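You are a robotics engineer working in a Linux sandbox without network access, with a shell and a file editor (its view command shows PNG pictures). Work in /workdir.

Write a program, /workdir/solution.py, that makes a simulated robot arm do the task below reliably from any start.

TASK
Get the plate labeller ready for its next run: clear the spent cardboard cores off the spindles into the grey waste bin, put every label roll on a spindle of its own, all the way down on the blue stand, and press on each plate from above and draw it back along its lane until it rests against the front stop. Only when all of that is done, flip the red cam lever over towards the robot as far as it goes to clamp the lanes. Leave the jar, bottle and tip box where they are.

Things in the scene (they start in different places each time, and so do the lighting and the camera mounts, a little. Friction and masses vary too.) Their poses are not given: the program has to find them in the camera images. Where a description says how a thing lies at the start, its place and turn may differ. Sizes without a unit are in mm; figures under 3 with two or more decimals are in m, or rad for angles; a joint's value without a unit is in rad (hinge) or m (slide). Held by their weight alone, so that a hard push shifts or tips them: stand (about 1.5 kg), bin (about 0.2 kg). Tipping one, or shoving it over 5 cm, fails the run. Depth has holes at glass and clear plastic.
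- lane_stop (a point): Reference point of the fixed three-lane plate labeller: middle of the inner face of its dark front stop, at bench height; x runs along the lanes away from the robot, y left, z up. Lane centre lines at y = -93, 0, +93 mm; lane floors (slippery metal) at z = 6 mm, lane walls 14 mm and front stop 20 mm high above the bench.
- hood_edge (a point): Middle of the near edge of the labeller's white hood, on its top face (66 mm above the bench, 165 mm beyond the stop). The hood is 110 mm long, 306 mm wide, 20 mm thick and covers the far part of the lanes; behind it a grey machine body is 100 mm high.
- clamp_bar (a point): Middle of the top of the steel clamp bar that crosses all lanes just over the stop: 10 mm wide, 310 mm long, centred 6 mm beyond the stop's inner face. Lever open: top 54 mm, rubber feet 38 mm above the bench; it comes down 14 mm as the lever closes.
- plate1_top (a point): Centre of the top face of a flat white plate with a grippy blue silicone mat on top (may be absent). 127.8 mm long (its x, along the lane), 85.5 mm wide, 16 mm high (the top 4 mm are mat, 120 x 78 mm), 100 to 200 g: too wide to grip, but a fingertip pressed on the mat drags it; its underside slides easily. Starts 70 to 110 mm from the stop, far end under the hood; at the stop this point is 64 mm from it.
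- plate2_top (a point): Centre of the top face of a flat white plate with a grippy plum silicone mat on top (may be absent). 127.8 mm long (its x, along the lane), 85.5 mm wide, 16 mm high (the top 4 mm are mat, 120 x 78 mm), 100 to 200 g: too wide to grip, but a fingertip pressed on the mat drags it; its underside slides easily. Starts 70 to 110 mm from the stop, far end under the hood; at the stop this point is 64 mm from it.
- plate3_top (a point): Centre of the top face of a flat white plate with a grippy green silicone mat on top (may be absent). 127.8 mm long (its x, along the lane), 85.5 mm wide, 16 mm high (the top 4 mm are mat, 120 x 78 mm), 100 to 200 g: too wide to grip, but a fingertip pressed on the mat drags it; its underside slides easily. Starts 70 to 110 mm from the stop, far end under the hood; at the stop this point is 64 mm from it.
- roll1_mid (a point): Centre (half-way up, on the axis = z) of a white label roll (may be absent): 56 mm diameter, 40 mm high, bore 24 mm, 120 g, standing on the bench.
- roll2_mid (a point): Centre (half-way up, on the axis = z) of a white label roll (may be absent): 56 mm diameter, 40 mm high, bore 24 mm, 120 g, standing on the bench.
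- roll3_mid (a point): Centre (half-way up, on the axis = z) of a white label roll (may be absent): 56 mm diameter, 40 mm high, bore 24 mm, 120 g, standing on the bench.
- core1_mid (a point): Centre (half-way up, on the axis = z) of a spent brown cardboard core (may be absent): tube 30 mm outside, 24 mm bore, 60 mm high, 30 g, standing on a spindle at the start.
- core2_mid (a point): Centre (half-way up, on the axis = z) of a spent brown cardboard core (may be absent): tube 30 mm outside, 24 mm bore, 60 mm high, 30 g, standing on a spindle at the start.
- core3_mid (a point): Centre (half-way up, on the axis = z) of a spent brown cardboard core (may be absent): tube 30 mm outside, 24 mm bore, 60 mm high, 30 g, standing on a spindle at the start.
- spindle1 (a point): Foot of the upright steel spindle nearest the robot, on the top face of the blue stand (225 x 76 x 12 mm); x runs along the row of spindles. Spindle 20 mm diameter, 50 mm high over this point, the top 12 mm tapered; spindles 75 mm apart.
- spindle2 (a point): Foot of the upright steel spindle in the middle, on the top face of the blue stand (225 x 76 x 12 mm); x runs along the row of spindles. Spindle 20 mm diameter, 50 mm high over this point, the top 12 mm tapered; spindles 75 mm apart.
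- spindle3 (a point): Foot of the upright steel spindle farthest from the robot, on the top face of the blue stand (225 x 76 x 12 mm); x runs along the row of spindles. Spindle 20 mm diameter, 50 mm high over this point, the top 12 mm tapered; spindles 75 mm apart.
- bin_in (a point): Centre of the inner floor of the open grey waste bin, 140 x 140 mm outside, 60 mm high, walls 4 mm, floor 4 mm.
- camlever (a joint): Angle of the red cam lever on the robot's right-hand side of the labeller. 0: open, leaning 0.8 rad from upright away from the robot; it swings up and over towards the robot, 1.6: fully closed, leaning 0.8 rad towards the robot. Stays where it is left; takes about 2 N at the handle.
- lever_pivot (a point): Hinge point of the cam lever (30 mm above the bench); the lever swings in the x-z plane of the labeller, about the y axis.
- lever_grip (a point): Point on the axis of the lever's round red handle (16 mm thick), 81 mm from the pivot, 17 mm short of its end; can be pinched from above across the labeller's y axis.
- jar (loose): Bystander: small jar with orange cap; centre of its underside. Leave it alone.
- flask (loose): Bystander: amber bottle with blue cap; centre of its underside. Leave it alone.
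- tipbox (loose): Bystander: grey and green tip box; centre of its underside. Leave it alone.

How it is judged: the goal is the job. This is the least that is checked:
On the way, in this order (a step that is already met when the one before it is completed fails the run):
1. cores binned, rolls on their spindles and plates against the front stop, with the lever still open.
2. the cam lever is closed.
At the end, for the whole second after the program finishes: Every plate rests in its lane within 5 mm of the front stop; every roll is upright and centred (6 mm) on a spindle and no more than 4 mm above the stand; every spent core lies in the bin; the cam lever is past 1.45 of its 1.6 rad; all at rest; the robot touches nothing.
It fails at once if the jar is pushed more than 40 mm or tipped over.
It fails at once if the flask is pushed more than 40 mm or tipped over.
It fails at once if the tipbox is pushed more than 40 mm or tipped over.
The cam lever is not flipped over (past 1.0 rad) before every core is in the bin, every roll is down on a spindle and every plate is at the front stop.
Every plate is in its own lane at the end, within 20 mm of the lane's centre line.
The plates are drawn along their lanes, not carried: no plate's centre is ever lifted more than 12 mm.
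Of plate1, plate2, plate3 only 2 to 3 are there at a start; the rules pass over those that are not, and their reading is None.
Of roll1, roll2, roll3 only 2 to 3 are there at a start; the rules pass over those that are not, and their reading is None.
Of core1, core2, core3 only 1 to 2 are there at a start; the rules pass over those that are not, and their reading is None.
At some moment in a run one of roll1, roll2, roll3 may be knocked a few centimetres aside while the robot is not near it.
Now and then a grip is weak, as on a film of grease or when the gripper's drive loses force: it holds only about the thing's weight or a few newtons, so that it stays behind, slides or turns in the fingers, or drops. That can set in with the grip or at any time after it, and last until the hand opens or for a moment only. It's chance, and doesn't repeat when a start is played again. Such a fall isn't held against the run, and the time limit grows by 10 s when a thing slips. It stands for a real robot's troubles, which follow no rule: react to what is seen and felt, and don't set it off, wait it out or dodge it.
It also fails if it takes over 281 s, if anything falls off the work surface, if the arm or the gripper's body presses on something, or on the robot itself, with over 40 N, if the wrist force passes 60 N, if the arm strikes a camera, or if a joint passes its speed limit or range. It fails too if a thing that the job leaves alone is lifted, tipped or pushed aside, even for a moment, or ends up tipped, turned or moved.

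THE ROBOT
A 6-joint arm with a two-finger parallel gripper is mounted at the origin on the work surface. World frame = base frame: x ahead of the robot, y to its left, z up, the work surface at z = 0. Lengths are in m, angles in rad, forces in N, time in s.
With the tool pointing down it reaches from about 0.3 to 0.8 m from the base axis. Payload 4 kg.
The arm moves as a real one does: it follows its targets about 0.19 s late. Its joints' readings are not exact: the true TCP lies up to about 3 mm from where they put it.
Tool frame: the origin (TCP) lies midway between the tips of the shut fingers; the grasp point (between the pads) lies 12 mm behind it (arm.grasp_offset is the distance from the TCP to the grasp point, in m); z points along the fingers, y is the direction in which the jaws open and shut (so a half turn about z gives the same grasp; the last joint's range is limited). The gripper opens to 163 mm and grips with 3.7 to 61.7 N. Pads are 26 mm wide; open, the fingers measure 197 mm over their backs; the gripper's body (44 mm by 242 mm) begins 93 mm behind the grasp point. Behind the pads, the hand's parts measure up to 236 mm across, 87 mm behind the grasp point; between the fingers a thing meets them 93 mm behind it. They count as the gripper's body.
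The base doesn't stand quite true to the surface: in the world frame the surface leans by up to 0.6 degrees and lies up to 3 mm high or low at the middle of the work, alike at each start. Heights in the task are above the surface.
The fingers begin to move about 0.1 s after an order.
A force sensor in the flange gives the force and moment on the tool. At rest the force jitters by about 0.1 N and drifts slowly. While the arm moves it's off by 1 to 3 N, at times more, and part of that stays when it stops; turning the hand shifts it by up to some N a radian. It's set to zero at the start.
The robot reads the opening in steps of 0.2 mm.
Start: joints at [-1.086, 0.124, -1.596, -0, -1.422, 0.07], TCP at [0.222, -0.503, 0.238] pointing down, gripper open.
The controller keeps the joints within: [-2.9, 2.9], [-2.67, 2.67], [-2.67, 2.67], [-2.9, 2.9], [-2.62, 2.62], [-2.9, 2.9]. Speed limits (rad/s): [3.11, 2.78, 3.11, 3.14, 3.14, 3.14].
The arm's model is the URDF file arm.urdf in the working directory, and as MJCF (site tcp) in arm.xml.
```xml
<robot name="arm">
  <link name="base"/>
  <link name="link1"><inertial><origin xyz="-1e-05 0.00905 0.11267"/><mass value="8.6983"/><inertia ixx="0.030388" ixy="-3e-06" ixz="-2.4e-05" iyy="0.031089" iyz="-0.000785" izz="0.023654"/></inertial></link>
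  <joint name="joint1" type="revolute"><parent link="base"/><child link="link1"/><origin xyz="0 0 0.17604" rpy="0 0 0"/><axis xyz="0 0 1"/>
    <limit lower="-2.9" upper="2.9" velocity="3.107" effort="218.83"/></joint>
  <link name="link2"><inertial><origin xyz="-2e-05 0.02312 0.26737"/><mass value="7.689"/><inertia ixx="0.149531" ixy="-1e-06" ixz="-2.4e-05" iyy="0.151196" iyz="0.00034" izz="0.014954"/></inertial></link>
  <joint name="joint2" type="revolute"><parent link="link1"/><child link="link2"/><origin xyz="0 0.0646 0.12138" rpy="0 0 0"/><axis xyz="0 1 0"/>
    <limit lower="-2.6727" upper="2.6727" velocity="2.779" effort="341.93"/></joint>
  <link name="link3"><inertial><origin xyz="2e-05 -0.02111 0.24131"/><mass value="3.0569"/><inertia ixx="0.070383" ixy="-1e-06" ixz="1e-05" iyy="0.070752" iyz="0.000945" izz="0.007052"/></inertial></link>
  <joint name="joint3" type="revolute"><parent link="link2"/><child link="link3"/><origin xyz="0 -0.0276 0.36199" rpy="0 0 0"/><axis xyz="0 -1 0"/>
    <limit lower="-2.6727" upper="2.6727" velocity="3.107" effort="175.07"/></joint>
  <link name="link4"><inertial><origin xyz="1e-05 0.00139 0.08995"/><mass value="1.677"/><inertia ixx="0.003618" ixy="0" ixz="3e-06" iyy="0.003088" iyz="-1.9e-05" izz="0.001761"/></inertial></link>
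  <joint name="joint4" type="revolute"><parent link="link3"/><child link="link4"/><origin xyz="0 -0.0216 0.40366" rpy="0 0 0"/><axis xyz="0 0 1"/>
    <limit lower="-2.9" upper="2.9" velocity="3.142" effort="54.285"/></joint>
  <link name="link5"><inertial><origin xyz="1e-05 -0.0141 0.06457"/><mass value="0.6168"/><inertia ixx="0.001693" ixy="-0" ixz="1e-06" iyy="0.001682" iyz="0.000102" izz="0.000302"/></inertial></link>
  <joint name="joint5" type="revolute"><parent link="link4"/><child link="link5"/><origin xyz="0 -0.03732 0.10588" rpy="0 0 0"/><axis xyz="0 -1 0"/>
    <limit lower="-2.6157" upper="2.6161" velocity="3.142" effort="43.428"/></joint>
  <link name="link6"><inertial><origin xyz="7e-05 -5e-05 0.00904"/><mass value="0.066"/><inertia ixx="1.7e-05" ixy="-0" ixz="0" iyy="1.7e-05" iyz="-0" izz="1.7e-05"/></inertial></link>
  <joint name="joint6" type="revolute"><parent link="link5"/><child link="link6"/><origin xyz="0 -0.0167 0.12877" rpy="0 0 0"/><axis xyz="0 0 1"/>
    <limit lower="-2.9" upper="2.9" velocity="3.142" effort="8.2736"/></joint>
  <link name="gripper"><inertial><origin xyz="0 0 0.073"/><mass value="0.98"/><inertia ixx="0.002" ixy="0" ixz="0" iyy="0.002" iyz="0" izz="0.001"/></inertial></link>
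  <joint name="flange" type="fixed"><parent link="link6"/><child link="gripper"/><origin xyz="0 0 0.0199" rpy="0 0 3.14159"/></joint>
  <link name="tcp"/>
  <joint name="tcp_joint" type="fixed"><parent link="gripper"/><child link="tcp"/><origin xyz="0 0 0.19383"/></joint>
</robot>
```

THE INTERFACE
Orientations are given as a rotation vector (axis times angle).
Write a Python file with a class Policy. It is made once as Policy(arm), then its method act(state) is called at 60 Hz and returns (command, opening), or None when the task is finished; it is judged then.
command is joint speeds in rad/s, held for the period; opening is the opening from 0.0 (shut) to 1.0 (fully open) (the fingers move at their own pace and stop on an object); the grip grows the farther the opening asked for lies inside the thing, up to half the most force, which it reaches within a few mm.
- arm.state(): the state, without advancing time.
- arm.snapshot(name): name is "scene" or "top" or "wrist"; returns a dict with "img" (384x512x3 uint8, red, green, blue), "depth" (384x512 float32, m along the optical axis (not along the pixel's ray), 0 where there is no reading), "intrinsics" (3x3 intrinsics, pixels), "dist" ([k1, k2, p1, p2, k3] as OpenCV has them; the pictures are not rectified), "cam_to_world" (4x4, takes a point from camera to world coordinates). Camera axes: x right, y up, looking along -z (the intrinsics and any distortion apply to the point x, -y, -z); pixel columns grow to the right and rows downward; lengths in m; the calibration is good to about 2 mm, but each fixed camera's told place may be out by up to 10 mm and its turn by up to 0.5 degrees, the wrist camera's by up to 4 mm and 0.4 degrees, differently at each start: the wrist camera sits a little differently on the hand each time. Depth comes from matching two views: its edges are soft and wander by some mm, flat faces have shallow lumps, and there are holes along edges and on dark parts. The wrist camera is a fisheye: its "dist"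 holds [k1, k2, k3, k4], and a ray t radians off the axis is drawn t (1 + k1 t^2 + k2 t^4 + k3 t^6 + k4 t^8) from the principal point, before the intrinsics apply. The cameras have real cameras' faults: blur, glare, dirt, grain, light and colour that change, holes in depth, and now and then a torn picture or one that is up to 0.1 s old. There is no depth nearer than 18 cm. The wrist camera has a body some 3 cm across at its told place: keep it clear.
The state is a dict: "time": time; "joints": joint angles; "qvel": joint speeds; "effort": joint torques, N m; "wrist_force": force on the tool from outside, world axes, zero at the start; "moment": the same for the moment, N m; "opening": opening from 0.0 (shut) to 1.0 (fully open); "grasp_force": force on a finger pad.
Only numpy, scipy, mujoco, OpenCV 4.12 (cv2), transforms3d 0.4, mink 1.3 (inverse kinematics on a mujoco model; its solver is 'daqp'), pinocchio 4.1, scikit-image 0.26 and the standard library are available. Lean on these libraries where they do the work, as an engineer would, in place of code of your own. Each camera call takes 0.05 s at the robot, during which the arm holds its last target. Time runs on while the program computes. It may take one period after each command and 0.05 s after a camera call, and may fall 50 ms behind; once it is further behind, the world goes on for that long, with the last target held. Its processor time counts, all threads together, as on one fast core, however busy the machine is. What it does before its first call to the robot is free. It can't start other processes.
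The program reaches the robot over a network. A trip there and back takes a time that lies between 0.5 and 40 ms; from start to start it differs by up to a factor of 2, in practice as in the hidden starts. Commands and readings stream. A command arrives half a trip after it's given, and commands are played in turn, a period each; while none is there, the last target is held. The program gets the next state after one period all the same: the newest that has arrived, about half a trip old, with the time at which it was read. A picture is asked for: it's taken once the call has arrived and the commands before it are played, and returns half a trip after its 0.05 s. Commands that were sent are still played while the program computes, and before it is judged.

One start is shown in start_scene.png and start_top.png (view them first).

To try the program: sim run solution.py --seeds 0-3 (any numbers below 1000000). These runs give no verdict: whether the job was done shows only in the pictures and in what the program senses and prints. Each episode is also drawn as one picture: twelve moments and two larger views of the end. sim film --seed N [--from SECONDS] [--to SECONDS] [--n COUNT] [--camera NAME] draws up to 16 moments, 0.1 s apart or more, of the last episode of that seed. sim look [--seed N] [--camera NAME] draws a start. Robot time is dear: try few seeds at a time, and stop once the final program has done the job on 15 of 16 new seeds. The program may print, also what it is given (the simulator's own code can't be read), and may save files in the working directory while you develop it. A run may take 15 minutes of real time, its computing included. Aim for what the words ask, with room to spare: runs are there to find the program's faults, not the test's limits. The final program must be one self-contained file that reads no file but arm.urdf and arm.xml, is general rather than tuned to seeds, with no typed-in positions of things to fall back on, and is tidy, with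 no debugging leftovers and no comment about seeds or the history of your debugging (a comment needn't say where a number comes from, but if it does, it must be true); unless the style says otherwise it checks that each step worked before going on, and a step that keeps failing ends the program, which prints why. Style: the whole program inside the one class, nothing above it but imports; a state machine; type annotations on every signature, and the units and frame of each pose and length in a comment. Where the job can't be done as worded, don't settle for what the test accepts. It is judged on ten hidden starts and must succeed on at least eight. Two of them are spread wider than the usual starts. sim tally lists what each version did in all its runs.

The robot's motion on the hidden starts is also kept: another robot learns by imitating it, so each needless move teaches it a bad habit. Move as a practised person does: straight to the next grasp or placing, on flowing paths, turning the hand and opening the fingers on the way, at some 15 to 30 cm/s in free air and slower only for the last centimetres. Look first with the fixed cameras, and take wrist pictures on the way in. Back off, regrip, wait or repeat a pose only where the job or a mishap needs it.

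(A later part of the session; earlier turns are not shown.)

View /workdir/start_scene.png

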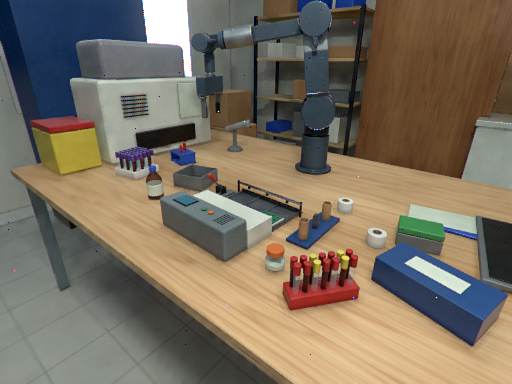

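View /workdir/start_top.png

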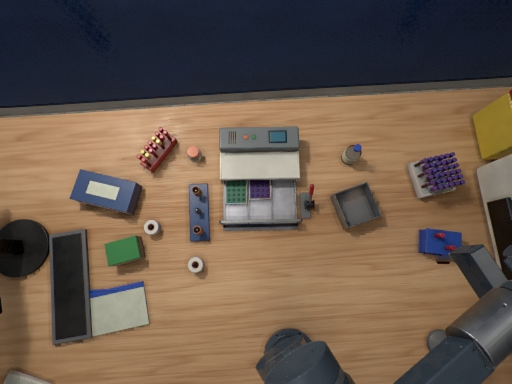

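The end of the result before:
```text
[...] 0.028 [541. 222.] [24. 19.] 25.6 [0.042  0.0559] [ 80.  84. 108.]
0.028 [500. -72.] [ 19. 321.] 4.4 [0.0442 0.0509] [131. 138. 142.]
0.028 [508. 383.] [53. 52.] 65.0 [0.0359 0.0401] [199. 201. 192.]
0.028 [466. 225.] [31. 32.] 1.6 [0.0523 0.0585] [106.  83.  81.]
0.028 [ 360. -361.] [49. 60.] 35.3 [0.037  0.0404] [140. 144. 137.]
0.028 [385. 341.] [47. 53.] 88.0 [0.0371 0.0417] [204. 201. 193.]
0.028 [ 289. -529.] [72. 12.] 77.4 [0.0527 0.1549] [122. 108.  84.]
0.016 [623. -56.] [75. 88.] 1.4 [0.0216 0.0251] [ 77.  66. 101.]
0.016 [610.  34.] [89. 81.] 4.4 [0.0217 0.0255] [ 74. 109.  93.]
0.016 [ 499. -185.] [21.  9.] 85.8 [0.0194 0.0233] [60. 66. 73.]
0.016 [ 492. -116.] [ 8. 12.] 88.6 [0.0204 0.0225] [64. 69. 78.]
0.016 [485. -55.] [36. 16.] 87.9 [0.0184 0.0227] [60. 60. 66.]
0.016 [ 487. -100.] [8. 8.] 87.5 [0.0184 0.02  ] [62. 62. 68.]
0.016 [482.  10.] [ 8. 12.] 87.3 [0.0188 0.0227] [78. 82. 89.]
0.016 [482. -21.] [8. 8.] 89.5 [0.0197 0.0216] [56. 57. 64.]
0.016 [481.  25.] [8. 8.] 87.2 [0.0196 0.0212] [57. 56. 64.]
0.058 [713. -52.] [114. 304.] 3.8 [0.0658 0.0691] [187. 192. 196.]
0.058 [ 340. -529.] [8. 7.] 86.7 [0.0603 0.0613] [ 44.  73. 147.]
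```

```bash
cd /workdir; cat > dev/probe1.py <<'E'
import numpy as np, pickle, mujoco, mink, time
class Policy:
    def __init__(self, arm):
        self.arm=arm; self.m=mujoco.MjModel.from_xml_path('arm.xml'); self.c=mink.Configuration(self.m)
        self.t=mink.FrameTask('tcp','site',1.0,1.0); self.g=None; self.log=[]; self.shots=[]; self.op=1.0
    def step(self,p):
        self.p=p.copy(); c,s=np.cos(p[3]),np.sin(p[3]); R=np.array([[c,s,0],[s,-c,0],[0,0,-1.]])
        self.t.set_target(mink.SE3.from_rotation_and_translation(mink.SO3.from_matrix(R),p[:3]))
        v=mink.solve_ik(self.c,[self.t],1/60,'daqp',1e-8); self.c.integrate_inplace(v,1/60); return v
    def snap(self,tag,cam='wrist'):
        a=self.arm.state(); s=self.arm.snapshot(cam); s.update(tag=tag,cam=cam,before=a,after=self.arm.state(),cmd=self.p.copy()); self.shots.append(s)
    def go(self,p,v=0.25,snaps=(),tag=''):
        p=np.array(p,float); a=self.p.copy(); n=int(60*max(0.4,1.5*np.linalg.norm(p[:3]-a[:3])/v,abs(p[3]-a[3])))
        for i in range(1,n+1):
            u=i/n; yield self.step(a+(p-a)*u*u*(3-2*u))
            if any(int(x*n)==i for x in snaps): self.snap(tag)
    def wait(self,t):
        for i in range(int(t*60)): yield self.step(self.p)
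    def still(self,tag,n=3):
        yield from self.wait(0.6)
        for i in range(n): self.snap(tag)
    def run(self):
        self.c.update(self.s['joints']); T=self.c.get_transform_frame_to_world('tcp','site').as_matrix()
        self.p=np.r_[T[:3,3],np.arctan2(T[1,0],T[0,0])]
        self.snap('start','top'); self.snap('start')
        yield from self.go([0.543,0.223,0.20,0],snaps=(0.3,0.5,0.7,0.85),tag='travel')
        yield from self.still('stand200'); self.op=0.45
        yield from self.go([0.543,0.223,0.10,0],0.15,snaps=(0.3,0.6,0.9),tag='standdown')
        yield from self.still('stand100'); self.snap('stand100','top')
        yield from self.go([0.543,0.223,0.10,1.57]); yield from self.still('stand100_90')
        self.op=0.6
        yield from self.go([0.508,0.383,0.10,0]); yield from self.still('roll100')
        S=self.shots[-1]; import sys; sys.path.insert(0,'dev'); import u
        W=u.cloud(S); k=(np.hypot(W[...,0]-0.508,W[...,1]-0.383)<0.055)&(W[...,2]>0.038); r=W[k].mean(0); print(r)
        yield from self.go([r[0],r[1],0.10,0]); yield from self.go([r[0],r[1],0.02,0],0.15); yield from self.still('rollopen',1)
        self.op=0.25; yield from self.wait(1.0); yield from self.still('rollgrip',1)
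        yield from self.go([r[0],r[1],0.12,0],0.2); yield from self.still('held',2)
        yield from self.go([r[0],r[1],0.0205,0],0.1); yield from self.wait(0.4); self.op=0.55; yield from self.wait(0.6)
        yield from self.go([r[0],r[1],0.14,0],0.2); self.op=0
        yield from self.go([0.615,0.034,0.14,0.07]); yield from self.still('plate140')
        yield from self.go([0.612,0.034,0.08,0.07]); yield from self.still('plate80')
        W=u.cloud(self.shots[-1]); k=(abs(W[...,1]-0.034)<0.025)&(abs(W[...,0]-0.6)<0.06)&(W[...,2]>0.018)&(W[...,2]<0.035); e=np.percentile(W[k][:,0],2); z=np.median(W[k][:,2]); print(e,z)
        yield from self.go([e+0.04,0.034,z+0.008,0.07],0.1); yield from self.wait(0.5); f0=self.s['wrist_force'][2]
        while self.s['wrist_force'][2]-f0<4 and self.p[2]>z-0.012: yield self.step(self.p+[0,0,-0.004/60,0])
        yield from self.wait(0.7); self.snap('press')
        yield from self.go(self.p+[-0.04,-0.003,0,0],0.06); yield from self.wait(0.5); self.snap('dragged')
        yield from self.go(self.p+[0,0,0.14,0],0.2); self.op=0.3
        yield from self.go([0.62,-0.265,0.17,0.07]); yield from self.still('lever170'); self.snap('lever','top')
        yield from self.go([0.52,-0.40,0.15,0.07]); yield from self.still('bin150',1)
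    def act(self,s):
        self.s=s
        if self.g is None: self.g=self.run()
        v=next(self.g,None)
        if v is None:
            pickle.dump(dict(log=self.log,shots=self.shots),open('data/p1.pkl','wb')); return None
        self.log.append((s,self.p.copy(),self.c.q.copy(),self.op)); return v,self.op
E
sim run dev/probe1.py --seeds 1; ls pics
```

```text
seed 1: ran (37.88 s, 0.35 s of it while the program computed)
  peaks (forces smoothed over 0.04 s; joint_speed as a share of its limit): {'wrist_N': 44.77, 'joint_speed': 0.54}
  printed:
    [0.5159 0.3706 0.0437]
    0.6050760346521541 0.022865244037109295
seed 1 drawn, picture: /workdir/pics/film_9_1.png
1 run
a.png
b.png
film_9_1.png
look_1.png
look_2.png
look_3.png
look_4.png
look_5.png
look_6.png
```

View /workdir/pics/film_9_1.png

```bash
cd /workdir; cat > dev/a.py <<'E'
from u import *
d=load('data/p1.pkl'); L=d['log']
t=np.array([l[0]['time'] for l in L]); P=np.array([fk(l[0]['joints'])[:3,3] for l in L]); C=np.array([l[1] for l in L]); F=np.array([l[0]['wrist_force'] for l in L])
for i in list(range(0,260,8))+list(range(260,len(L),10)): print(i,round(t[i],3),C[i],((P[i]-C[i,:3])*1000).round(1),F[i].round(1),round(L[i][3],2),round(L[i][0]['opening'],3),round(L[i][0]['grasp_force'],1))
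X=np.linalg.inv(fk(d['shots'][1]['before']['joints']))@d['shots'][1]['cam_to_world']
for i,s in enumerate(d['shots']):
    if s['cam']!='wrist':continue
    print(i,s['tag'],round(s['before']['time'],3),round(s['after']['time'],3),[(((fk(s[k]['joints'])@X)[:3,3]-s['cam_to_world'][:3,3])*1000).round(1) for k in ('before','after')])
E
python dev/a.py
```

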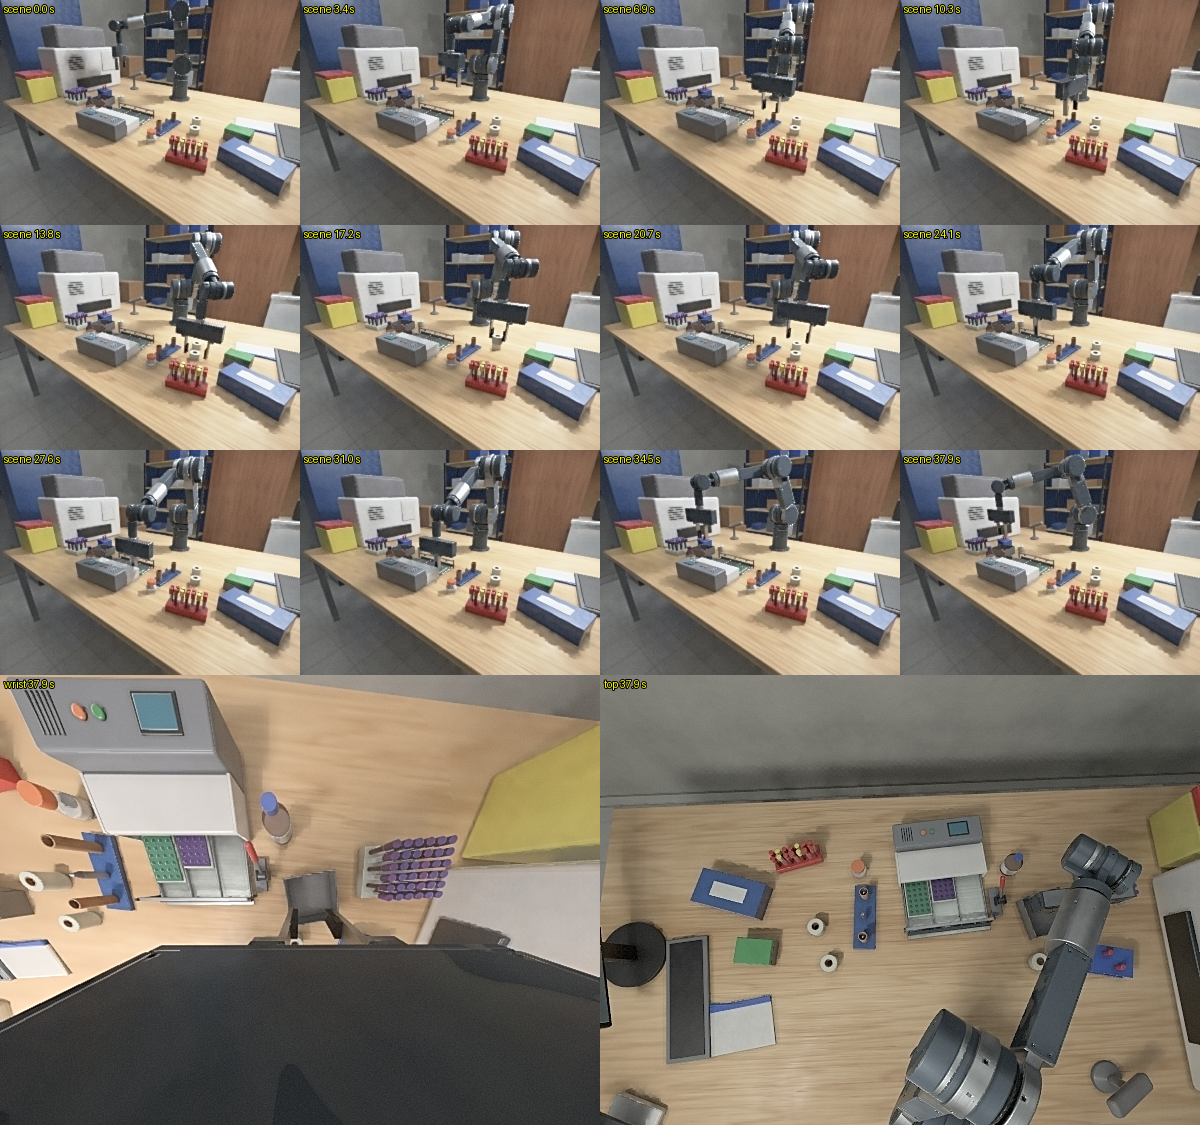

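```text
0 0.0 [ 0.2217 -0.5032  0.2382 -1.156 ] [-0. -0.  0.] [0. 0. 0.] 1.0 1.0 0.0
8 0.233 [ 0.2226 -0.5012  0.2381 -1.1526] [-0.9 -2.1  0.1] [ 0.  -0.2  0. ] 1.0 1.0 0.0
16 0.367 [ 0.2249 -0.4959  0.2378 -1.1442] [-3.  -7.3  1.1] [ 0.  -0.3 -0.2] 1.0 1.0 0.0
24 0.5 [ 0.2286 -0.4876  0.2374 -1.131 ] [ -4.8 -11.7   1.9] [-0.   0.2  0.7] 1.0 1.0 0.0
32 0.633 [ 0.2335 -0.4765  0.2368 -1.1134] [ -6.5 -14.7   1.4] [-0.2  0.1 -0.6] 1.0 1.0 0.0
40 0.767 [ 0.2396 -0.4628  0.2361 -1.0915] [ -7.9 -18.2   1.5] [ 0.4  0.5 -0.4] 1.0 1.0 0.0
48 0.9 [ 0.2467 -0.4466  0.2352 -1.0658] [ -9.4 -21.6   1.7] [0.2 0.3 0.2] 1.0 1.0 0.0
56 1.033 [ 0.2548 -0.4282  0.2342 -1.0366] [-10.8 -24.8   1.8] [-0.3 -0.8  1.3] 1.0 1.0 0.0
64 1.167 [ 0.2639 -0.4078  0.2332 -1.004 ] [-12.  -27.8   1.9] [-0.6 -0.1 -0.9] 1.0 1.0 0.0
72 1.3 [ 0.2738 -0.3855  0.232  -0.9685] [-13.2 -30.6   2.1] [-0.1  0.2  1.7] 1.0 1.0 0.0
80 1.433 [ 0.2844 -0.3615  0.2307 -0.9304] [-14.3 -33.1   2.2] [ 2.5  1.7 -1.3] 1.0 1.0 0.0
88 1.617 [ 0.2956 -0.336   0.2294 -0.8898] [-11.7 -27.1   2. ] [ 0.3  2.9 -0.8] 1.0 1.0 0.0
96 1.75 [ 0.3075 -0.3093  0.228  -0.8473] [-14.8 -34.8   2.6] [ 0.2  0.6 -0.5] 1.0 1.0 0.0
104 1.883 [ 0.3198 -0.2815  0.2265 -0.803 ] [-16.3 -39.    2.4] [0.4 1.6 1.5] 1.0 1.0 0.0
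112 2.017 [ 0.3325 -0.2527  0.225  -0.7572] [-16.8 -41.    2.6] [ 0.6  1.2 -0.6] 1.0 1.0 0.0
120 2.15 [ 0.3455 -0.2233  0.2235 -0.7103] [-17.  -42.5   2.8] [ 1.5  2.9 -0.5] 1.0 1.0 0.0
128 2.283 [ 0.3588 -0.1933  0.2219 -0.6626] [-17.2 -43.4   2.9] [2.4 2.  1.1] 1.0 1.0 0.0
136 2.417 [ 0.3722 -0.163   0.2203 -0.6144] [-17.6 -43.9   2.9] [1.5 0.6 1.1] 1.0 1.0 0.0
144 2.6 [ 0.3857 -0.1325  0.2187 -0.5659] [-13.8 -32.6   2.3] [1.4 3.5 0.2] 1.0 1.0 0.0
152 2.733 [ 0.3991 -0.1021  0.2171 -0.5175] [-17.  -38.8   3.4] [1.1 1.5 0.8] 1.0 1.0 0.0
160 2.867 [ 0.4125 -0.0719  0.2155 -0.4694] [-20.3 -42.3   2.3] [ 1.8  3.3 -0. ] 1.0 1.0 0.0
168 3.0 [ 0.4257 -0.0422  0.2139 -0.4221] [-21.  -42.7   1.6] [ 0.6  2.2 -0.3] 1.0 1.0 0.0
176 3.133 [ 0.4385 -0.0131  0.2124 -0.3757] [-20.6 -42.3   1.8] [0.9 3.1 1.1] 1.0 1.0 0.0
184 3.267 [ 0.4511  0.0152  0.2109 -0.3307] [-20.3 -41.4   1.7] [ 1.8  3.5 -0.6] 1.0 1.0 0.0
192 3.4 [ 0.4632  0.0426  0.2095 -0.2872] [-19.8 -40.2   1.7] [2.3 2.7 0.4] 1.0 1.0 0.0
200 3.533 [ 0.4747  0.0687  0.2081 -0.2456] [-19.2 -38.6   1.7] [-0.3  3.8 -0.7] 1.0 1.0 0.0
208 3.725 [ 0.4857  0.0934  0.2068 -0.2063] [-15.8 -31.1   1.1] [ 2.8  4.5 -1.2] 1.0 1.0 0.0
216 3.858 [ 0.4959  0.1166  0.2056 -0.1694] [-15.5 -33.5   2.4] [ 1.5  4.  -0.4] 1.0 1.0 0.0
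224 3.992 [ 0.5054  0.138   0.2045 -0.1353] [-13.8 -31.7   2.4] [ 0.7  4.5 -0.3] 1.0 1.0 0.0
232 4.125 [ 0.514   0.1574  0.2034 -0.1044] [-12.9 -29.1   1.6] [1.7 3.9 0.1] 1.0 1.0 0.0
240 4.258 [ 0.5216  0.1747  0.2025 -0.0769] [-11.4 -26.1   1.6] [2.3 3.6 0.3] 1.0 1.0 0.0
248 4.442 [ 0.5283  0.1897  0.2018 -0.053 ] [ -7.2 -17.7   1.1] [2.2 4.6 0.5] 1.0 1.0 0.0
256 4.575 [ 0.5338  0.2021  0.2011 -0.0332] [ -7.2 -17.9   1.2] [3.1 4.8 0.9] 1.0 1.0 0.0
260 4.642 [ 0.5361  0.2073  0.2008 -0.025 ] [ -6.7 -16.8   1.5] [2.8 4.6 0.5] 1.0 1.0 0.0
270 4.808 [ 0.5404  0.2172  0.2003 -0.0092] [ -4.8 -12.2   1.2] [2.2 5.4 0.5] 1.0 1.0 0.0
280 4.975 [ 0.5427  0.2223  0.2    -0.001 ] [-2.9 -7.   0.5] [1.9 4.8 0.3] 1.0 1.0 0.0
290 5.142 [0.543 0.223 0.2   0.   ] [-0.7 -1.9  0.4] [2.5 5.5 0.7] 1.0 1.0 0.0
300 5.308 [0.543 0.223 0.2   0.   ] [-0.1 -0.4  0.4] [1.9 5.8 0.4] 1.0 1.0 0.0
310 5.475 [0.543 0.223 0.2   0.   ] [ 0.  -0.2  0.6] [1.7 5.6 0.3] 1.0 1.0 0.0
320 5.642 [0.543 0.223 0.2   0.   ] [ 0.1 -0.1  0.4] [1.9 5.6 0.2] 1.0 1.0 0.0
330 5.958 [0.543  0.223  0.1939 0.    ] [0.1 0.  6.3] [1.7 5.5 0.5] 0.45 0.986 0.0
340 6.125 [0.543  0.223  0.1763 0.    ] [ 1.8  0.9 20.9] [2.2 6.1 0.9] 0.45 0.811 0.0
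350 6.342 [0.543  0.223  0.1525 0.    ] [ 0.2  0.1 24.2] [ 1.1  5.6 -0. ] 0.45 0.55 0.0
360 6.558 [0.543  0.223  0.1282 0.    ] [ 0.1  0.  20.4] [2.3 6.6 0.2] 0.45 0.452 0.0
370 6.725 [0.543  0.223  0.1089 0.    ] [ 0.   0.  21.1] [2.1 4.6 1. ] 0.45 0.451 0.0
380 6.942 [0.543  0.223  0.1001 0.    ] [-0.4 -0.2  8.1] [2.2 6.3 0.3] 0.45 0.45 0.0
390 7.108 [0.543 0.223 0.1   0.   ] [-0.1 -0.   1.8] [1.8 6.  0.4] 0.45 0.45 0.0
400 7.275 [0.543 0.223 0.1   0.   ] [0.5 0.3 1.3] [1.9 5.1 0.3] 0.45 0.45 0.0
410 7.442 [0.543 0.223 0.1   0.   ] [0.4 0.2 0.9] [1.3 5.3 0.7] 0.45 0.45 0.0
420 7.817 [0.543  0.223  0.1    0.0047] [0.2 0.1 0.4] [1.8 5.4 0.9] 0.45 0.45 0.0
430 7.983 [0.543  0.223  0.1    0.0818] [0.1 0.1 0.3] [2.2 5.2 1.1] 0.45 0.45 0.0
440 8.15 [0.543 0.223 0.1   0.236] [0.1 0.1 0.4] [2.3 6.  0.8] 0.45 0.45 0.0
450 8.317 [0.543  0.223  0.1    0.4446] [0.2 0.1 0.4] [1.2 6.3 0.3] 0.45 0.45 0.0
460 8.483 [0.543 0.223 0.1   0.685] [0.1 0.1 0.3] [ 1.7  8.1 -0.1] 0.45 0.45 0.0
470 8.65 [0.543  0.223  0.1    0.9345] [0.1 0.1 0.3] [-0.   8.5  0.3] 0.45 0.45 0.0
480 8.817 [0.543  0.223  0.1    1.1704] [0.1 0.1 0.4] [-0.8  8.2  0.6] 0.45 0.45 0.0
490 8.983 [0.543  0.223  0.1    1.3699] [0.1 0.1 0.3] [-2.   9.4  0.2] 0.45 0.45 0.0
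500 9.15 [0.543  0.223  0.1    1.5105] [0.1 0.1 0.4] [-2.6  9.6  1.3] 0.45 0.45 0.0
510 9.317 [0.543  0.223  0.1    1.5695] [0.1 0.1 0.3] [-3.8 10.1  0.3] 0.45 0.45 0.0
520 9.483 [0.543 0.223 0.1   1.57 ] [0.2 0.1 0.4] [-3.9  9.5  0.3] 0.45 0.45 0.0
530 9.65 [0.543 0.223 0.1   1.57 ] [0.1 0.1 0.4] [-4.   9.5  0.8] 0.45 0.45 0.0
540 9.817 [0.543 0.223 0.1   1.57 ] [0.1 0.1 0.3] [-4.2  9.8  0.9] 0.45 0.45 0.0
550 10.133 [0.5429 0.2235 0.1    1.5653] [ 0.2 -0.4  0.3] [-4.6  9.7  0.8] 0.6 0.45 0.0
560 10.3 [0.5412 0.2313 0.1    1.4882] [ 1.6 -7.5  0.1] [-3.3  8.9  0.5] 0.6 0.525 0.0
570 10.467 [0.5377 0.247  0.1    1.334 ] [  1.9 -17.2  -1.7] [-3.2  8.9  0. ] 0.6 0.598 0.0
580 10.633 [0.5331 0.2683 0.1    1.1254] [  3.4 -24.2  -2.3] [-2.7  8.8 -0.9] 0.6 0.6 0.0
590 10.8 [0.5277 0.2928 0.1    0.885 ] [  5.  -28.3  -2.1] [-2.9 10.2 -0.5] 0.6 0.6 0.0
600 10.967 [0.5222 0.3182 0.1    0.6355] [  5.4 -30.   -2.2] [-0.6  9.3  1.9] 0.6 0.6 0.0
610 11.133 [0.5169 0.3423 0.1    0.3996] [  5.2 -29.   -2.2] [ 0.   8.5 -0.3] 0.6 0.6 0.0
620 11.3 [0.5125 0.3626 0.1    0.2001] [  4.4 -25.3  -2.3] [0.7 8.6 0.3] 0.6 0.6 0.0
630 11.467 [0.5093 0.3769 0.1    0.0595] [  3.  -18.9  -2.4] [ 2.9  6.2 -0.9] 0.6 0.6 0.0
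640 11.633 [0.508  0.3829 0.1    0.0005] [ 1.  -9.7 -2.5] [ 1.1  5.7 -0. ] 0.6 0.6 0.0
650 11.8 [0.508 0.383 0.1   0.   ] [-0.7 -2.4 -2.6] [ 2.   5.6 -0.2] 0.6 0.6 0.0
660 11.967 [0.508 0.383 0.1   0.   ] [-0.6 -0.9 -1.3] [ 2.7  4.6 -0.1] 0.6 0.6 0.0
670 12.133 [0.508 0.383 0.1   0.   ] [ 0.  -0.3 -0.2] [ 2.   5.  -0.2] 0.6 0.6 0.0
680 12.533 [0.5083 0.3825 0.1    0.    ] [-0.2  0.6  0.3] [ 1.9  5.1 -0. ] 0.6 0.6 0.0
690 12.7 [0.5124 0.376  0.1    0.    ] [-4.3  7.1  0.4] [1.9 5.2 0.5] 0.6 0.6 0.0
700 12.867 [0.5159 0.3706 0.1    0.    ] [-4.8  8.6  0.4] [ 2.2  6.1 -0.3] 0.6 0.6 0.0
710 13.033 [0.5159 0.3706 0.0926 0.    ] [-0.4  2.5  7.7] [2.  5.7 0.9] 0.6 0.6 0.0
720 13.2 [0.5159 0.3706 0.0723 0.    ] [ 1.1  1.5 23.6] [1.6 5.8 1.9] 0.6 0.6 0.0
730 13.367 [0.5159 0.3706 0.0477 0.    ] [ 0.5  0.7 28.5] [2.5 6.2 1.2] 0.6 0.6 0.0
740 13.533 [0.5159 0.3706 0.0274 0.    ] [-0.4 -0.2 23.1] [ 1.8  5.7 -0.1] 0.6 0.6 0.0
750 13.7 [0.5159 0.3706 0.02   0.    ] [-0.5 -0.4 10.3] [ 2.   5.5 -1.1] 0.6 0.6 0.0
760 13.867 [0.5159 0.3706 0.02   0.    ] [-0.4 -0.3  1.6] [ 2.4  6.1 -0.3] 0.6 0.6 0.0
770 14.033 [0.5159 0.3706 0.02   0.    ] [0.4 0.4 1.3] [2. 6. 0.] 0.6 0.6 0.0
780 14.2 [0.5159 0.3706 0.02   0.    ] [0.6 0.5 1.2] [2.1 6.  0.4] 0.6 0.6 0.0
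790 14.417 [0.5159 0.3706 0.02   0.    ] [0.3 0.1 0.6] [ 1.5  5.7 -0.1] 0.25 0.6 0.0
800 14.583 [0.5159 0.3706 0.02   0.    ] [0.2 0.  0.4] [1.4 5.9 0. ] 0.25 0.489 0.0
810 14.75 [0.5159 0.3706 0.02   0.    ] [0.3 0.  0.4] [2.  5.6 0.3] 0.25 0.344 30.9
820 14.917 [0.5159 0.3706 0.02   0.    ] [0.3 0.  0.4] [1.8 6.  0.3] 0.25 0.344 30.8
830 15.083 [0.5159 0.3706 0.02   0.    ] [0.3 0.  0.4] [1.8 5.7 0.4] 0.25 0.344 30.8
840 15.25 [0.5159 0.3706 0.02   0.    ] [0.3 0.  0.4] [1.9 6.  0.2] 0.25 0.344 30.8
850 15.417 [0.5159 0.3706 0.02   0.    ] [0.3 0.  0.4] [1.9 5.7 0.3] 0.25 0.344 30.8
860 15.583 [0.5159 0.3706 0.02   0.    ] [0.3 0.  0.4] [1.6 5.4 0.4] 0.25 0.344 30.8
870 15.75 [0.5159 0.3706 0.02   0.    ] [0.3 0.  0.4] [1.6 5.9 0.2] 0.25 0.344 30.8
880 15.917 [0.5159 0.3706 0.02   0.    ] [0.3 0.  0.4] [1.9 6.1 0.4] 0.25 0.344 30.8
890 16.133 [0.5159 0.3706 0.0308 0.    ] [  0.3   0.  -10.5] [1.6 6.  0.3] 0.25 0.344 30.8
900 16.3 [0.5159 0.3706 0.0598 0.    ] [ -2.7  -2.4 -34.2] [ 2.   6.5 -2.8] 0.25 0.344 30.8
910 16.467 [0.5159 0.3706 0.0931 0.    ] [ -1.4  -1.3 -38.5] [ 1.7  5.6 -3.3] 0.25 0.344 30.8
920 16.633 [0.5159 0.3706 0.1164 0.    ] [  0.7   0.4 -27.1] [ 2.3  6.  -1.6] 0.25 0.344 30.8
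930 16.8 [0.5159 0.3706 0.12   0.    ] [ 1.   0.6 -7. ] [ 1.9  5.7 -0.6] 0.25 0.344 30.8
940 16.967 [0.5159 0.3706 0.12   0.    ] [ 0.4  0.1 -1.2] [ 2.   5.3 -1.2] 0.25 0.344 30.8
950 17.133 [0.5159 0.3706 0.12   0.    ] [-0.3 -0.5 -1.1] [ 1.8  5.8 -1.3] 0.25 0.344 30.8
960 17.3 [0.5159 0.3706 0.12   0.    ] [-0.  -0.3 -0.6] [ 1.8  6.  -1.5] 0.25 0.344 30.8
970 17.567 [0.5159 0.3706 0.1172 0.    ] [ 0.1 -0.1  3. ] [ 2.2  5.7 -1.3] 0.25 0.344 30.8
980 17.733 [0.5159 0.3706 0.1083 0.    ] [ 0.7  0.4 11.8] [ 2.1  6.  -1.1] 0.25 0.344 30.8
990 17.9 [0.5159 0.3706 0.0952 0.    ] [ 2.1  1.5 18.4] [ 2.6  6.1 -0.2] 0.25 0.344 30.8
1000 18.067 [0.5159 0.3706 0.0794 0.    ] [ 0.4  0.2 18.2] [ 2.7  6.3 -0.1] 0.25 0.344 30.8
1010 18.233 [0.5159 0.3706 0.0627 0.    ] [ 0.3  0.  19. ] [ 1.9  5.7 -0.1] 0.25 0.344 30.8
1020 18.4 [0.5159 0.3706 0.0468 0.    ] [ 0.3  0.  18.6] [ 3.   5.3 -0.9] 0.25 0.344 30.8
1030 18.567 [0.5159 0.3706 0.0333 0.    ] [ 0.2 -0.1 16. ] [ 1.4  5.  -0.4] 0.25 0.344 30.8
1040 18.733 [0.5159 0.3706 0.024  0.    ] [ 0.1 -0.1 11.7] [ 1.9  4.6 -0.9] 0.25 0.344 30.8
1050 18.9 [0.5159 0.3706 0.0205 0.    ] [ 0.1 -0.1  5.5] [ 2.2  5.  -0.3] 0.25 0.344 30.8
1060 19.067 [0.5159 0.3706 0.0205 0.    ] [ 0.1 -0.1  1.3] [ 2.   5.1 -1. ] 0.25 0.344 30.8
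1070 19.233 [0.5159 0.3706 0.0205 0.    ] [0.5 0.2 1. ] [ 2.3  5.  -0.9] 0.25 0.344 30.8
1080 19.4 [0.5159 0.3706 0.0205 0.    ] [0.5 0.2 0.9] [ 2.5  5.1 -0.9] 0.55 0.344 30.8
1090 19.567 [0.5159 0.3706 0.0205 0.    ] [0.4 0.3 0.7] [2.2 5.  0.5] 0.55 0.474 0.0
1100 19.733 [0.5159 0.3706 0.0205 0.    ] [0.1 0.1 0.4] [1.8 5.  0.4] 0.55 0.547 0.0
1110 19.9 [0.5159 0.3706 0.0205 0.    ] [0.1 0.  0.3] [1.8 5.1 0. ] 0.55 0.55 0.0
1120 20.067 [0.5159 0.3706 0.0317 0.    ] [  0.1   0.  -10.9] [1.7 5.  0.5] 0.55 0.55 0.0
1130 20.233 [0.5159 0.3706 0.0587 0.    ] [ -2.7  -2.2 -32.2] [ 2.1  6.7 -1.7] 0.55 0.55 0.0
1140 20.4 [0.5159 0.3706 0.092  0.    ] [ -1.2  -1.  -37.9] [ 1.3  5.2 -1.4] 0.55 0.55 0.0
1150 20.567 [0.5159 0.3706 0.122  0.    ] [  0.6   0.5 -33.2] [ 2.   4.9 -0.5] 0.55 0.55 0.0
1160 20.733 [0.5159 0.3706 0.1389 0.    ] [  0.8   0.6 -20.4] [2.1 5.5 0.2] 0.55 0.55 0.0
1170 20.9 [0.5168 0.3676 0.14   0.0006] [ 0.1  3.8 -3.7] [ 1.9  4.5 -0.3] 0 0.55 0.0
1180 21.067 [0.5208 0.3538 0.14   0.0035] [-3.1 14.3 -0.3] [ 1.7  5.8 -0. ] 0 0.4 0.0
1190 21.233 [0.5276 0.3308 0.14   0.0083] [-6.2 24.7  0.8] [ 0.9  6.7 -0.4] 0 0.201 0.0
1200 21.4 [0.5365 0.3005 0.14   0.0146] [-9.8 32.2  0.4] [1.3 5.5 0.2] 0 0.021 0.0
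1210 21.567 [0.547 0.265 0.14  0.022] [-11.4  38.7   0.7] [1.3 5.2 0.1] 0 0.003 0.0
1220 21.733 [0.5584 0.2262 0.14   0.03  ] [-12.6  43.    0.8] [2.3 5.1 2. ] 0 0.003 0.0
1230 21.9 [0.5702 0.1863 0.14   0.0383] [-13.2  44.9   0.8] [0.3 5.1 0.5] 0 0.003 0.0
1240 22.067 [0.5817 0.1471 0.14   0.0465] [-13.2  44.5   0.9] [ 3.9  6.  -0.1] 0 0.003 0.0
1250 22.233 [0.5924 0.1108 0.14   0.054 ] [-12.6  41.7   0.9] [3.4 6.4 0.1] 0 0.003 0.0
1260 22.4 [0.6017 0.0793 0.14   0.0606] [-12.7  36.2   0.6] [ 1.3  6.6 -0.2] 0 0.003 0.0
1270 22.567 [0.6089 0.0547 0.14   0.0657] [-9.7 28.9  0.7] [2.7 6.9 0.1] 0 0.003 0.0
1280 22.733 [0.6136 0.0389 0.14   0.069 ] [-6.9 19.2  0.6] [ 2.1  4.7 -0. ] 0 0.003 0.0
1290 22.9 [0.615 0.034 0.14  0.07 ] [-2.5  7.9  0.4] [2.7 6.1 0.4] 0 0.003 0.0
1300 23.067 [0.615 0.034 0.14  0.07 ] [-0.5  1.5  0.1] [1.7 7.1 0.2] 0 0.003 0.0
1310 23.233 [0.615 0.034 0.14  0.07 ] [-0.1  0.7  0.4] [2.1 6.6 0.3] 0 0.003 0.0
1320 23.4 [0.615 0.034 0.14  0.07 ] [0.1 0.4 0.5] [2.  6.4 0.1] 0 0.003 0.0
1330 23.717 [0.6147 0.034  0.1333 0.07  ] [0.4 0.  7. ] [2.  6.6 0. ] 0 0.003 0.0
1340 23.883 [0.6129 0.034  0.099  0.07  ] [ 4.7  0.3 36.9] [2.3 6.8 1.5] 0 0.003 0.0
1350 24.05 [0.612 0.034 0.08  0.07 ] [ 2.5 -0.  25.4] [ 1.6  6.3 -0.1] 0 0.003 0.0
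1360 24.217 [0.612 0.034 0.08  0.07 ] [-1.3 -0.3  2.7] [ 1.6  6.4 -0.5] 0 0.003 0.0
1370 24.383 [0.612 0.034 0.08  0.07 ] [ 0.6 -0.1  1.2] [ 1.7  6.3 -0.1] 0 0.003 0.0
1380 24.55 [0.612 0.034 0.08  0.07 ] [ 0.5 -0.1  0.6] [ 2.1  6.2 -0.1] 0 0.003 0.0
1390 24.925 [0.6128 0.034  0.0788 0.07  ] [-0.7 -0.2  1.4] [1.9 6.3 0.1] 0 0.003 0.0
1400 25.092 [0.6184 0.034  0.0704 0.07  ] [-5.7 -0.1  9.1] [2.8 6.1 1.3] 0 0.003 0.0
1410 25.258 [0.6271 0.034  0.0575 0.07  ] [-10.3   0.4  13.9] [2.  6.  0.7] 0 0.003 0.0
1420 25.425 [0.6362 0.034  0.044  0.07  ] [-10.4   1.   14.7] [1.1 6.3 1.1] 0 0.003 0.0
1430 25.592 [0.643  0.034  0.0339 0.07  ] [-8.5  0.5 11.5] [1.6 6.3 0.3] 0 0.003 0.0
1440 25.758 [0.6451 0.034  0.0309 0.07  ] [-4.6  0.1  4.3] [-13.2   5.4   6.3] 0 0.003 7.7
1450 25.925 [0.6451 0.034  0.0309 0.07  ] [-4.8 -0.3 -0.9] [-18.1   5.4   9.4] 0 0.003 10.3
1460 26.092 [0.6451 0.034  0.0309 0.07  ] [-4.8 -0.4 -1.3] [-22.3   4.4  11.1] 0 0.003 12.3
1470 26.258 [0.6451 0.034  0.0307 0.07  ] [-4.8 -0.4 -1.2] [-22.4   4.7  10.5] 0 0.003 12.4
1480 26.425 [0.6451 0.034  0.0301 0.07  ] [-4.8 -0.4 -0.6] [-21.7   4.2  11.1] 0 0.003 11.9
1490 26.592 [0.6451 0.034  0.0294 0.07  ] [-4.8 -0.4 -0.3] [-19.4   4.4   9.9] 0 0.003 10.8
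1500 26.758 [0.6451 0.034  0.0287 0.07  ] [-4.9 -0.4 -0.1] [-17.4   4.1   9.3] 0 0.003 9.8
1510 26.925 [0.6451 0.034  0.0281 0.07  ] [-4.9 -0.4  0. ] [-18.1   4.2  10.4] 0 0.003 10.2
1520 27.092 [0.6451 0.034  0.0274 0.07  ] [-4.9 -0.4  0.2] [-19.3   4.2  10.2] 0 0.003 10.8
1530 27.258 [0.6451 0.034  0.0267 0.07  ] [-4.9 -0.4  0.3] [-20.4   3.7  10.4] 0 0.003 11.3
1540 27.425 [0.6451 0.034  0.0261 0.07  ] [-4.9 -0.4  0.4] [-21.    4.1  10.9] 0 0.003 11.7
1550 27.592 [0.6451 0.034  0.0254 0.07  ] [-4.9 -0.4  0.5] [-22.1   3.8  11.2] 0 0.003 12.2
1560 27.758 [0.6451 0.034  0.0247 0.07  ] [-4.9 -0.4  0.7] [-23.2   3.7  12.1] 0 0.003 12.6
1570 27.925 [0.6451 0.034  0.0241 0.07  ] [-4.9 -0.4  0.8] [-23.8   4.   12.5] 0 0.003 13.0
1580 28.092 [0.6451 0.034  0.0234 0.07  ] [-4.9 -0.4  0.9] [-24.5   4.   12.9] 0 0.003 13.5
1590 28.258 [0.6451 0.034  0.0227 0.07  ] [-4.9 -0.4  1. ] [-25.6   3.8  13.2] 0 0.003 13.9
1600 28.425 [0.6451 0.034  0.0221 0.07  ] [-5.  -0.4  1.1] [-26.4   3.1  13.5] 0 0.003 14.4
1610 28.592 [0.6451 0.034  0.0214 0.07  ] [-5.  -0.4  1.2] [-27.1   3.4  14.1] 0 0.003 14.8
1620 28.758 [0.6451 0.034  0.0207 0.07  ] [-5.  -0.4  1.4] [-28.    3.4  14. ] 0 0.003 15.3
1630 28.925 [0.6451 0.034  0.0207 0.07  ] [-5.  -0.4  1.2] [-29.5   3.5  19.8] 0 0.003 18.5
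1640 29.092 [0.6451 0.034  0.0207 0.07  ] [-5.  -0.4  1.2] [-30.1   3.5  20.4] 0 0.003 18.8
1650 29.258 [0.6451 0.034  0.0207 0.07  ] [-5.  -0.4  1.2] [-30.2   3.3  20.3] 0 0.003 18.8
1660 29.425 [0.6451 0.034  0.0207 0.07  ] [-5.  -0.4  1.2] [-30.3   3.4  20.4] 0 0.003 18.8
1670 29.642 [0.6436 0.0339 0.0207 0.07  ] [-3.5 -0.3  1.2] [-30.3   3.6  20.2] 0 0.003 18.8
1680 29.808 [0.6373 0.0334 0.0207 0.07  ] [2.9 0.2 1.1] [-27.    4.3  29.7] 0 0.003 22.2
1690 29.975 [0.6281 0.0327 0.0207 0.07  ] [12.4  0.9  1.1] [2.1 6.3 7.3] 0 0.003 3.6
1700 30.142 [0.6182 0.032  0.0207 0.07  ] [15.   0.8  1.1] [3.7 6.4 5.1] 0 0.003 2.6
1710 30.308 [0.6099 0.0314 0.0207 0.07  ] [13.2  0.3  1. ] [3.5 6.2 5.5] 0 0.003 2.8
1720 30.475 [0.6054 0.031  0.0207 0.07  ] [ 8.4 -0.4  1. ] [4.2 6.6 5.3] 0 0.003 2.5
1730 30.642 [0.6051 0.031  0.0207 0.07  ] [ 3.1 -1.   0.9] [3.3 6.5 5.2] 0 0.003 2.5
1740 30.808 [0.6051 0.031  0.0207 0.07  ] [ 2.  -1.1  0.9] [3.8 6.9 6.1] 0 0.003 3.0
1750 30.975 [0.6051 0.031  0.0207 0.07  ] [ 2.  -1.1  0.9] [4.1 7.  6.4] 0 0.003 3.3
1760 31.192 [0.6051 0.031  0.0255 0.07  ] [ 2.  -1.1 -3.9] [4.  6.8 4.9] 0 0.003 2.6
1770 31.358 [0.6051 0.031  0.0457 0.07  ] [  0.1  -1.3 -21.3] [ 2.5  5.9 -0. ] 0 0.003 0.0
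1780 31.525 [0.6051 0.031  0.0758 0.07  ] [ -3.   -1.2 -34.5] [ 1.9  6.9 -2. ] 0 0.003 0.0
1790 31.692 [0.6051 0.031  0.1088 0.07  ] [ -0.2  -0.2 -36.4] [ 1.4  5.2 -1.4] 0 0.003 0.0
1800 31.858 [0.6051 0.031  0.1382 0.07  ] [  0.3  -0.1 -33.2] [ 1.3  5.4 -0.1] 0 0.003 0.0
1810 32.025 [0.6051 0.031  0.1571 0.07  ] [  0.6  -0.  -22.5] [ 1.4  5.5 -0.7] 0 0.003 0.0
1820 32.192 [0.6051 0.0298 0.1607 0.07  ] [ 0.9  1.3 -6.4] [1.6 5.8 0.2] 0.3 0.003 0.0
1830 32.358 [0.6058 0.0169 0.1611 0.07  ] [-0.5 14.  -1.7] [1.4 6.8 0.3] 0.3 0.096 0.0
1840 32.525 [ 0.607  -0.0077  0.1619  0.07  ] [-1.8 27.6 -1.7] [ 2.1  6.7 -0.1] 0.3 0.276 0.0
1850 32.692 [ 0.6087 -0.0408  0.1629  0.07  ] [-1.6 36.4 -0.3] [ 1.3  6.5 -0.4] 0.3 0.299 0.0
1860 32.858 [ 0.6107 -0.0797  0.1642  0.07  ] [-1.4 42.8  1.1] [1.9 6.7 1.5] 0.3 0.3 0.0
1870 33.025 [ 0.6127 -0.1212  0.1655  0.07  ] [-1.7 46.6  0.7] [1.1 7.5 0.9] 0.3 0.3 0.0
1880 33.192 [ 0.6148 -0.1624  0.1668  0.07  ] [-1.7 47.   0.7] [ 2.1  6.4 -0.1] 0.3 0.3 0.0
1890 33.358 [ 0.6167 -0.2004  0.168   0.07  ] [-1.6 43.9  0.8] [ 1.7  6.3 -0.3] 0.3 0.3 0.0
1900 33.525 [ 0.6183 -0.232   0.169   0.07  ] [-1.4 37.2  1. ] [0.1 7.1 0.1] 0.3 0.3 0.0
1910 33.692 [ 0.6195 -0.2545  0.1697  0.07  ] [-1.  27.3  0.9] [2.7 7.6 1.3] 0.3 0.3 0.0
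1920 33.858 [ 0.62   -0.2647  0.17    0.07  ] [-0.4 14.2  0.2] [ 2.5  6.5 -0.2] 0.3 0.3 0.0
1930 34.025 [ 0.62  -0.265  0.17   0.07 ] [-0.  3.  0.] [ 2.2  5.2 -0.4] 0.3 0.3 0.0
1940 34.192 [ 0.62  -0.265  0.17   0.07 ] [0.  1.  0.5] [ 2.   6.5 -0.1] 0.3 0.3 0.0
1950 34.358 [ 0.62  -0.265  0.17   0.07 ] [0.2 0.6 0.8] [1.8 6.1 0.4] 0.3 0.3 0.0
1960 34.725 [ 0.6197 -0.2654  0.1699  0.07  ] [0.4 0.5 0.4] [1.9 6.1 0.4] 0.3 0.3 0.0
1970 34.892 [ 0.6096 -0.279   0.1679  0.07  ] [ 9.9 12.7  2.4] [ 2.4  6.3 -0.3] 0.3 0.3 0.0
1980 35.058 [ 0.5895 -0.3061  0.1639  0.07  ] [21.6 27.6  4.1] [ 3.4  6.8 -0.4] 0.3 0.3 0.0
1990 35.225 [ 0.565  -0.3392  0.159   0.07  ] [26.5 35.6  5.2] [0.7 5.8 0.5] 0.3 0.3 0.0
2000 35.392 [ 0.5416 -0.3708  0.1543  0.07  ] [26.5 35.4  6.1] [ 3.2  7.5 -0.6] 0.3 0.3 0.0
2010 35.558 [ 0.5249 -0.3934  0.151   0.07  ] [19.9 26.8  4.7] [3.2 5.8 0.4] 0.3 0.3 0.0
2020 35.725 [ 0.52 -0.4   0.15  0.07] [ 7.6 10.1  2.5] [1.4 5.2 0.3] 0.3 0.3 0.0
2030 35.892 [ 0.52 -0.4   0.15  0.07] [1.5 1.3 1.9] [1.6 5.9 0.4] 0.3 0.3 0.0
2040 36.058 [ 0.52 -0.4   0.15  0.07] [1.  0.6 1.7] [2.3 6.3 0.5] 0.3 0.3 0.0
2050 36.225 [ 0.52 -0.4   0.15  0.07] [0.7 0.3 1.4] [2.  6.3 0.1] 0.3 0.3 0.0
1 start 0.05 0.1 [array([0., 0., 0.]), array([0., 0., 0.])]
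2 travel 1.517 1.567 [array([0., 0., 0.]), array([ 4.5,  9.7, -0.5])]
3 travel 2.533 2.583 [array([ 0.,  0., -0.]), array([ 5.2, 12.6, -0.7])]
4 travel 3.533 3.592 [array([-0.7, -1.9,  0.1]), array([ 4.4, 11.2, -0.5])]
5 travel 4.308 4.358 [array([0., 0., 0.]), array([ 2.9,  7.6, -0.3])]
6 stand200 5.675 5.725 [array([0., 0., 0.]), array([ 0. ,  0. , -0.1])]
7 stand200 5.725 5.775 [array([ 0.,  0., -0.]), array([ 0. ,  0. , -0.1])]
8 stand200 5.775 5.825 [array([0., 0., 0.]), array([0., 0., 0.])]
9 standdown 6.125 6.175 [array([ 0.,  0., -0.]), array([ 0.1,  0.1, -3.8])]
10 standdown 6.475 6.525 [array([ 0., -0.,  0.]), array([-0.1, -0. , -7.2])]
11 standdown 6.825 6.875 [array([0., 0., 0.]), array([-0.1, -0.1, -5.3])]
12 stand100 7.575 7.625 [array([-0.,  0., -0.]), array([-0. ,  0. , -0.1])]
13 stand100 7.625 7.683 [array([0., 0., 0.]), array([-0.,  0., -0.])]
14 stand100 7.683 7.733 [array([0., 0., 0.]), array([ 0.,  0., -0.])]
16 stand100_90 9.95 10.0 [array([-0.,  0., -0.]), array([-0.,  0.,  0.])]
17 stand100_90 10.0 10.05 [array([-0.,  0.,  0.]), array([-0.,  0.,  0.])]
18 stand100_90 10.05 10.1 [array([0., 0., 0.]), array([-0.,  0., -0.])]
19 roll100 12.267 12.317 [array([0., 0., 0.]), array([-0. ,  0.1,  0.1])]
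20 roll100 12.317 12.367 [array([-0.,  0.,  0.]), array([0. , 0.1, 0.1])]
21 roll100 12.367 12.425 [array([0., 0., 0.]), array([0. , 0.1, 0.1])]
22 rollopen 14.3 14.35 [array([-0., -0., -0.]), array([-0. , -0. , -0.2])]
23 rollgrip 15.95 16.0 [array([ 0., -0.,  0.]), array([0., 0., 0.])]
24 held 17.333 17.383 [array([ 0., -0.,  0.]), array([0. , 0. , 0.2])]
25 held 17.383 17.433 [array([0., 0., 0.]), array([-0. ,  0. ,  0.2])]
26 plate140 23.5 23.55 [array([0., 0., 0.]), array([ 0. , -0.1, -0.1])]
27 plate140 23.55 23.6 [array([-0., -0., -0.]), array([ 0. , -0.1, -0. ])]
28 plate140 23.6 23.65 [array([ 0.,  0., -0.]), array([ 0., -0.,  0.])]
29 plate80 24.65 24.7 [array([-0.,  0.,  0.]), array([-0. ,  0. , -0.1])]
30 plate80 24.7 24.758 [array([0., 0., 0.]), array([-0.,  0., -0.])]
31 plate80 24.758 24.808 [array([0., 0., 0.]), array([-0., -0., -0.])]
32 press 29.492 29.542 [array([0., 0., 0.]), array([0., 0., 0.])]
33 dragged 31.042 31.092 [array([ 0., -0.,  0.]), array([-0.,  0.,  0.])]
34 lever170 34.508 34.558 [array([ 0.,  0., -0.]), array([ 0. , -0.1, -0.1])]
35 lever170 34.558 34.608 [array([ 0., -0.,  0.]), array([-0. , -0.1, -0.1])]
36 lever170 34.608 34.658 [array([ 0.,  0., -0.]), array([ 0. , -0.1, -0. ])]
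38 bin150 36.308 36.358 [array([-0.1, -0.2, -0.4]), array([-0.2, -0.3, -0.6])]
```

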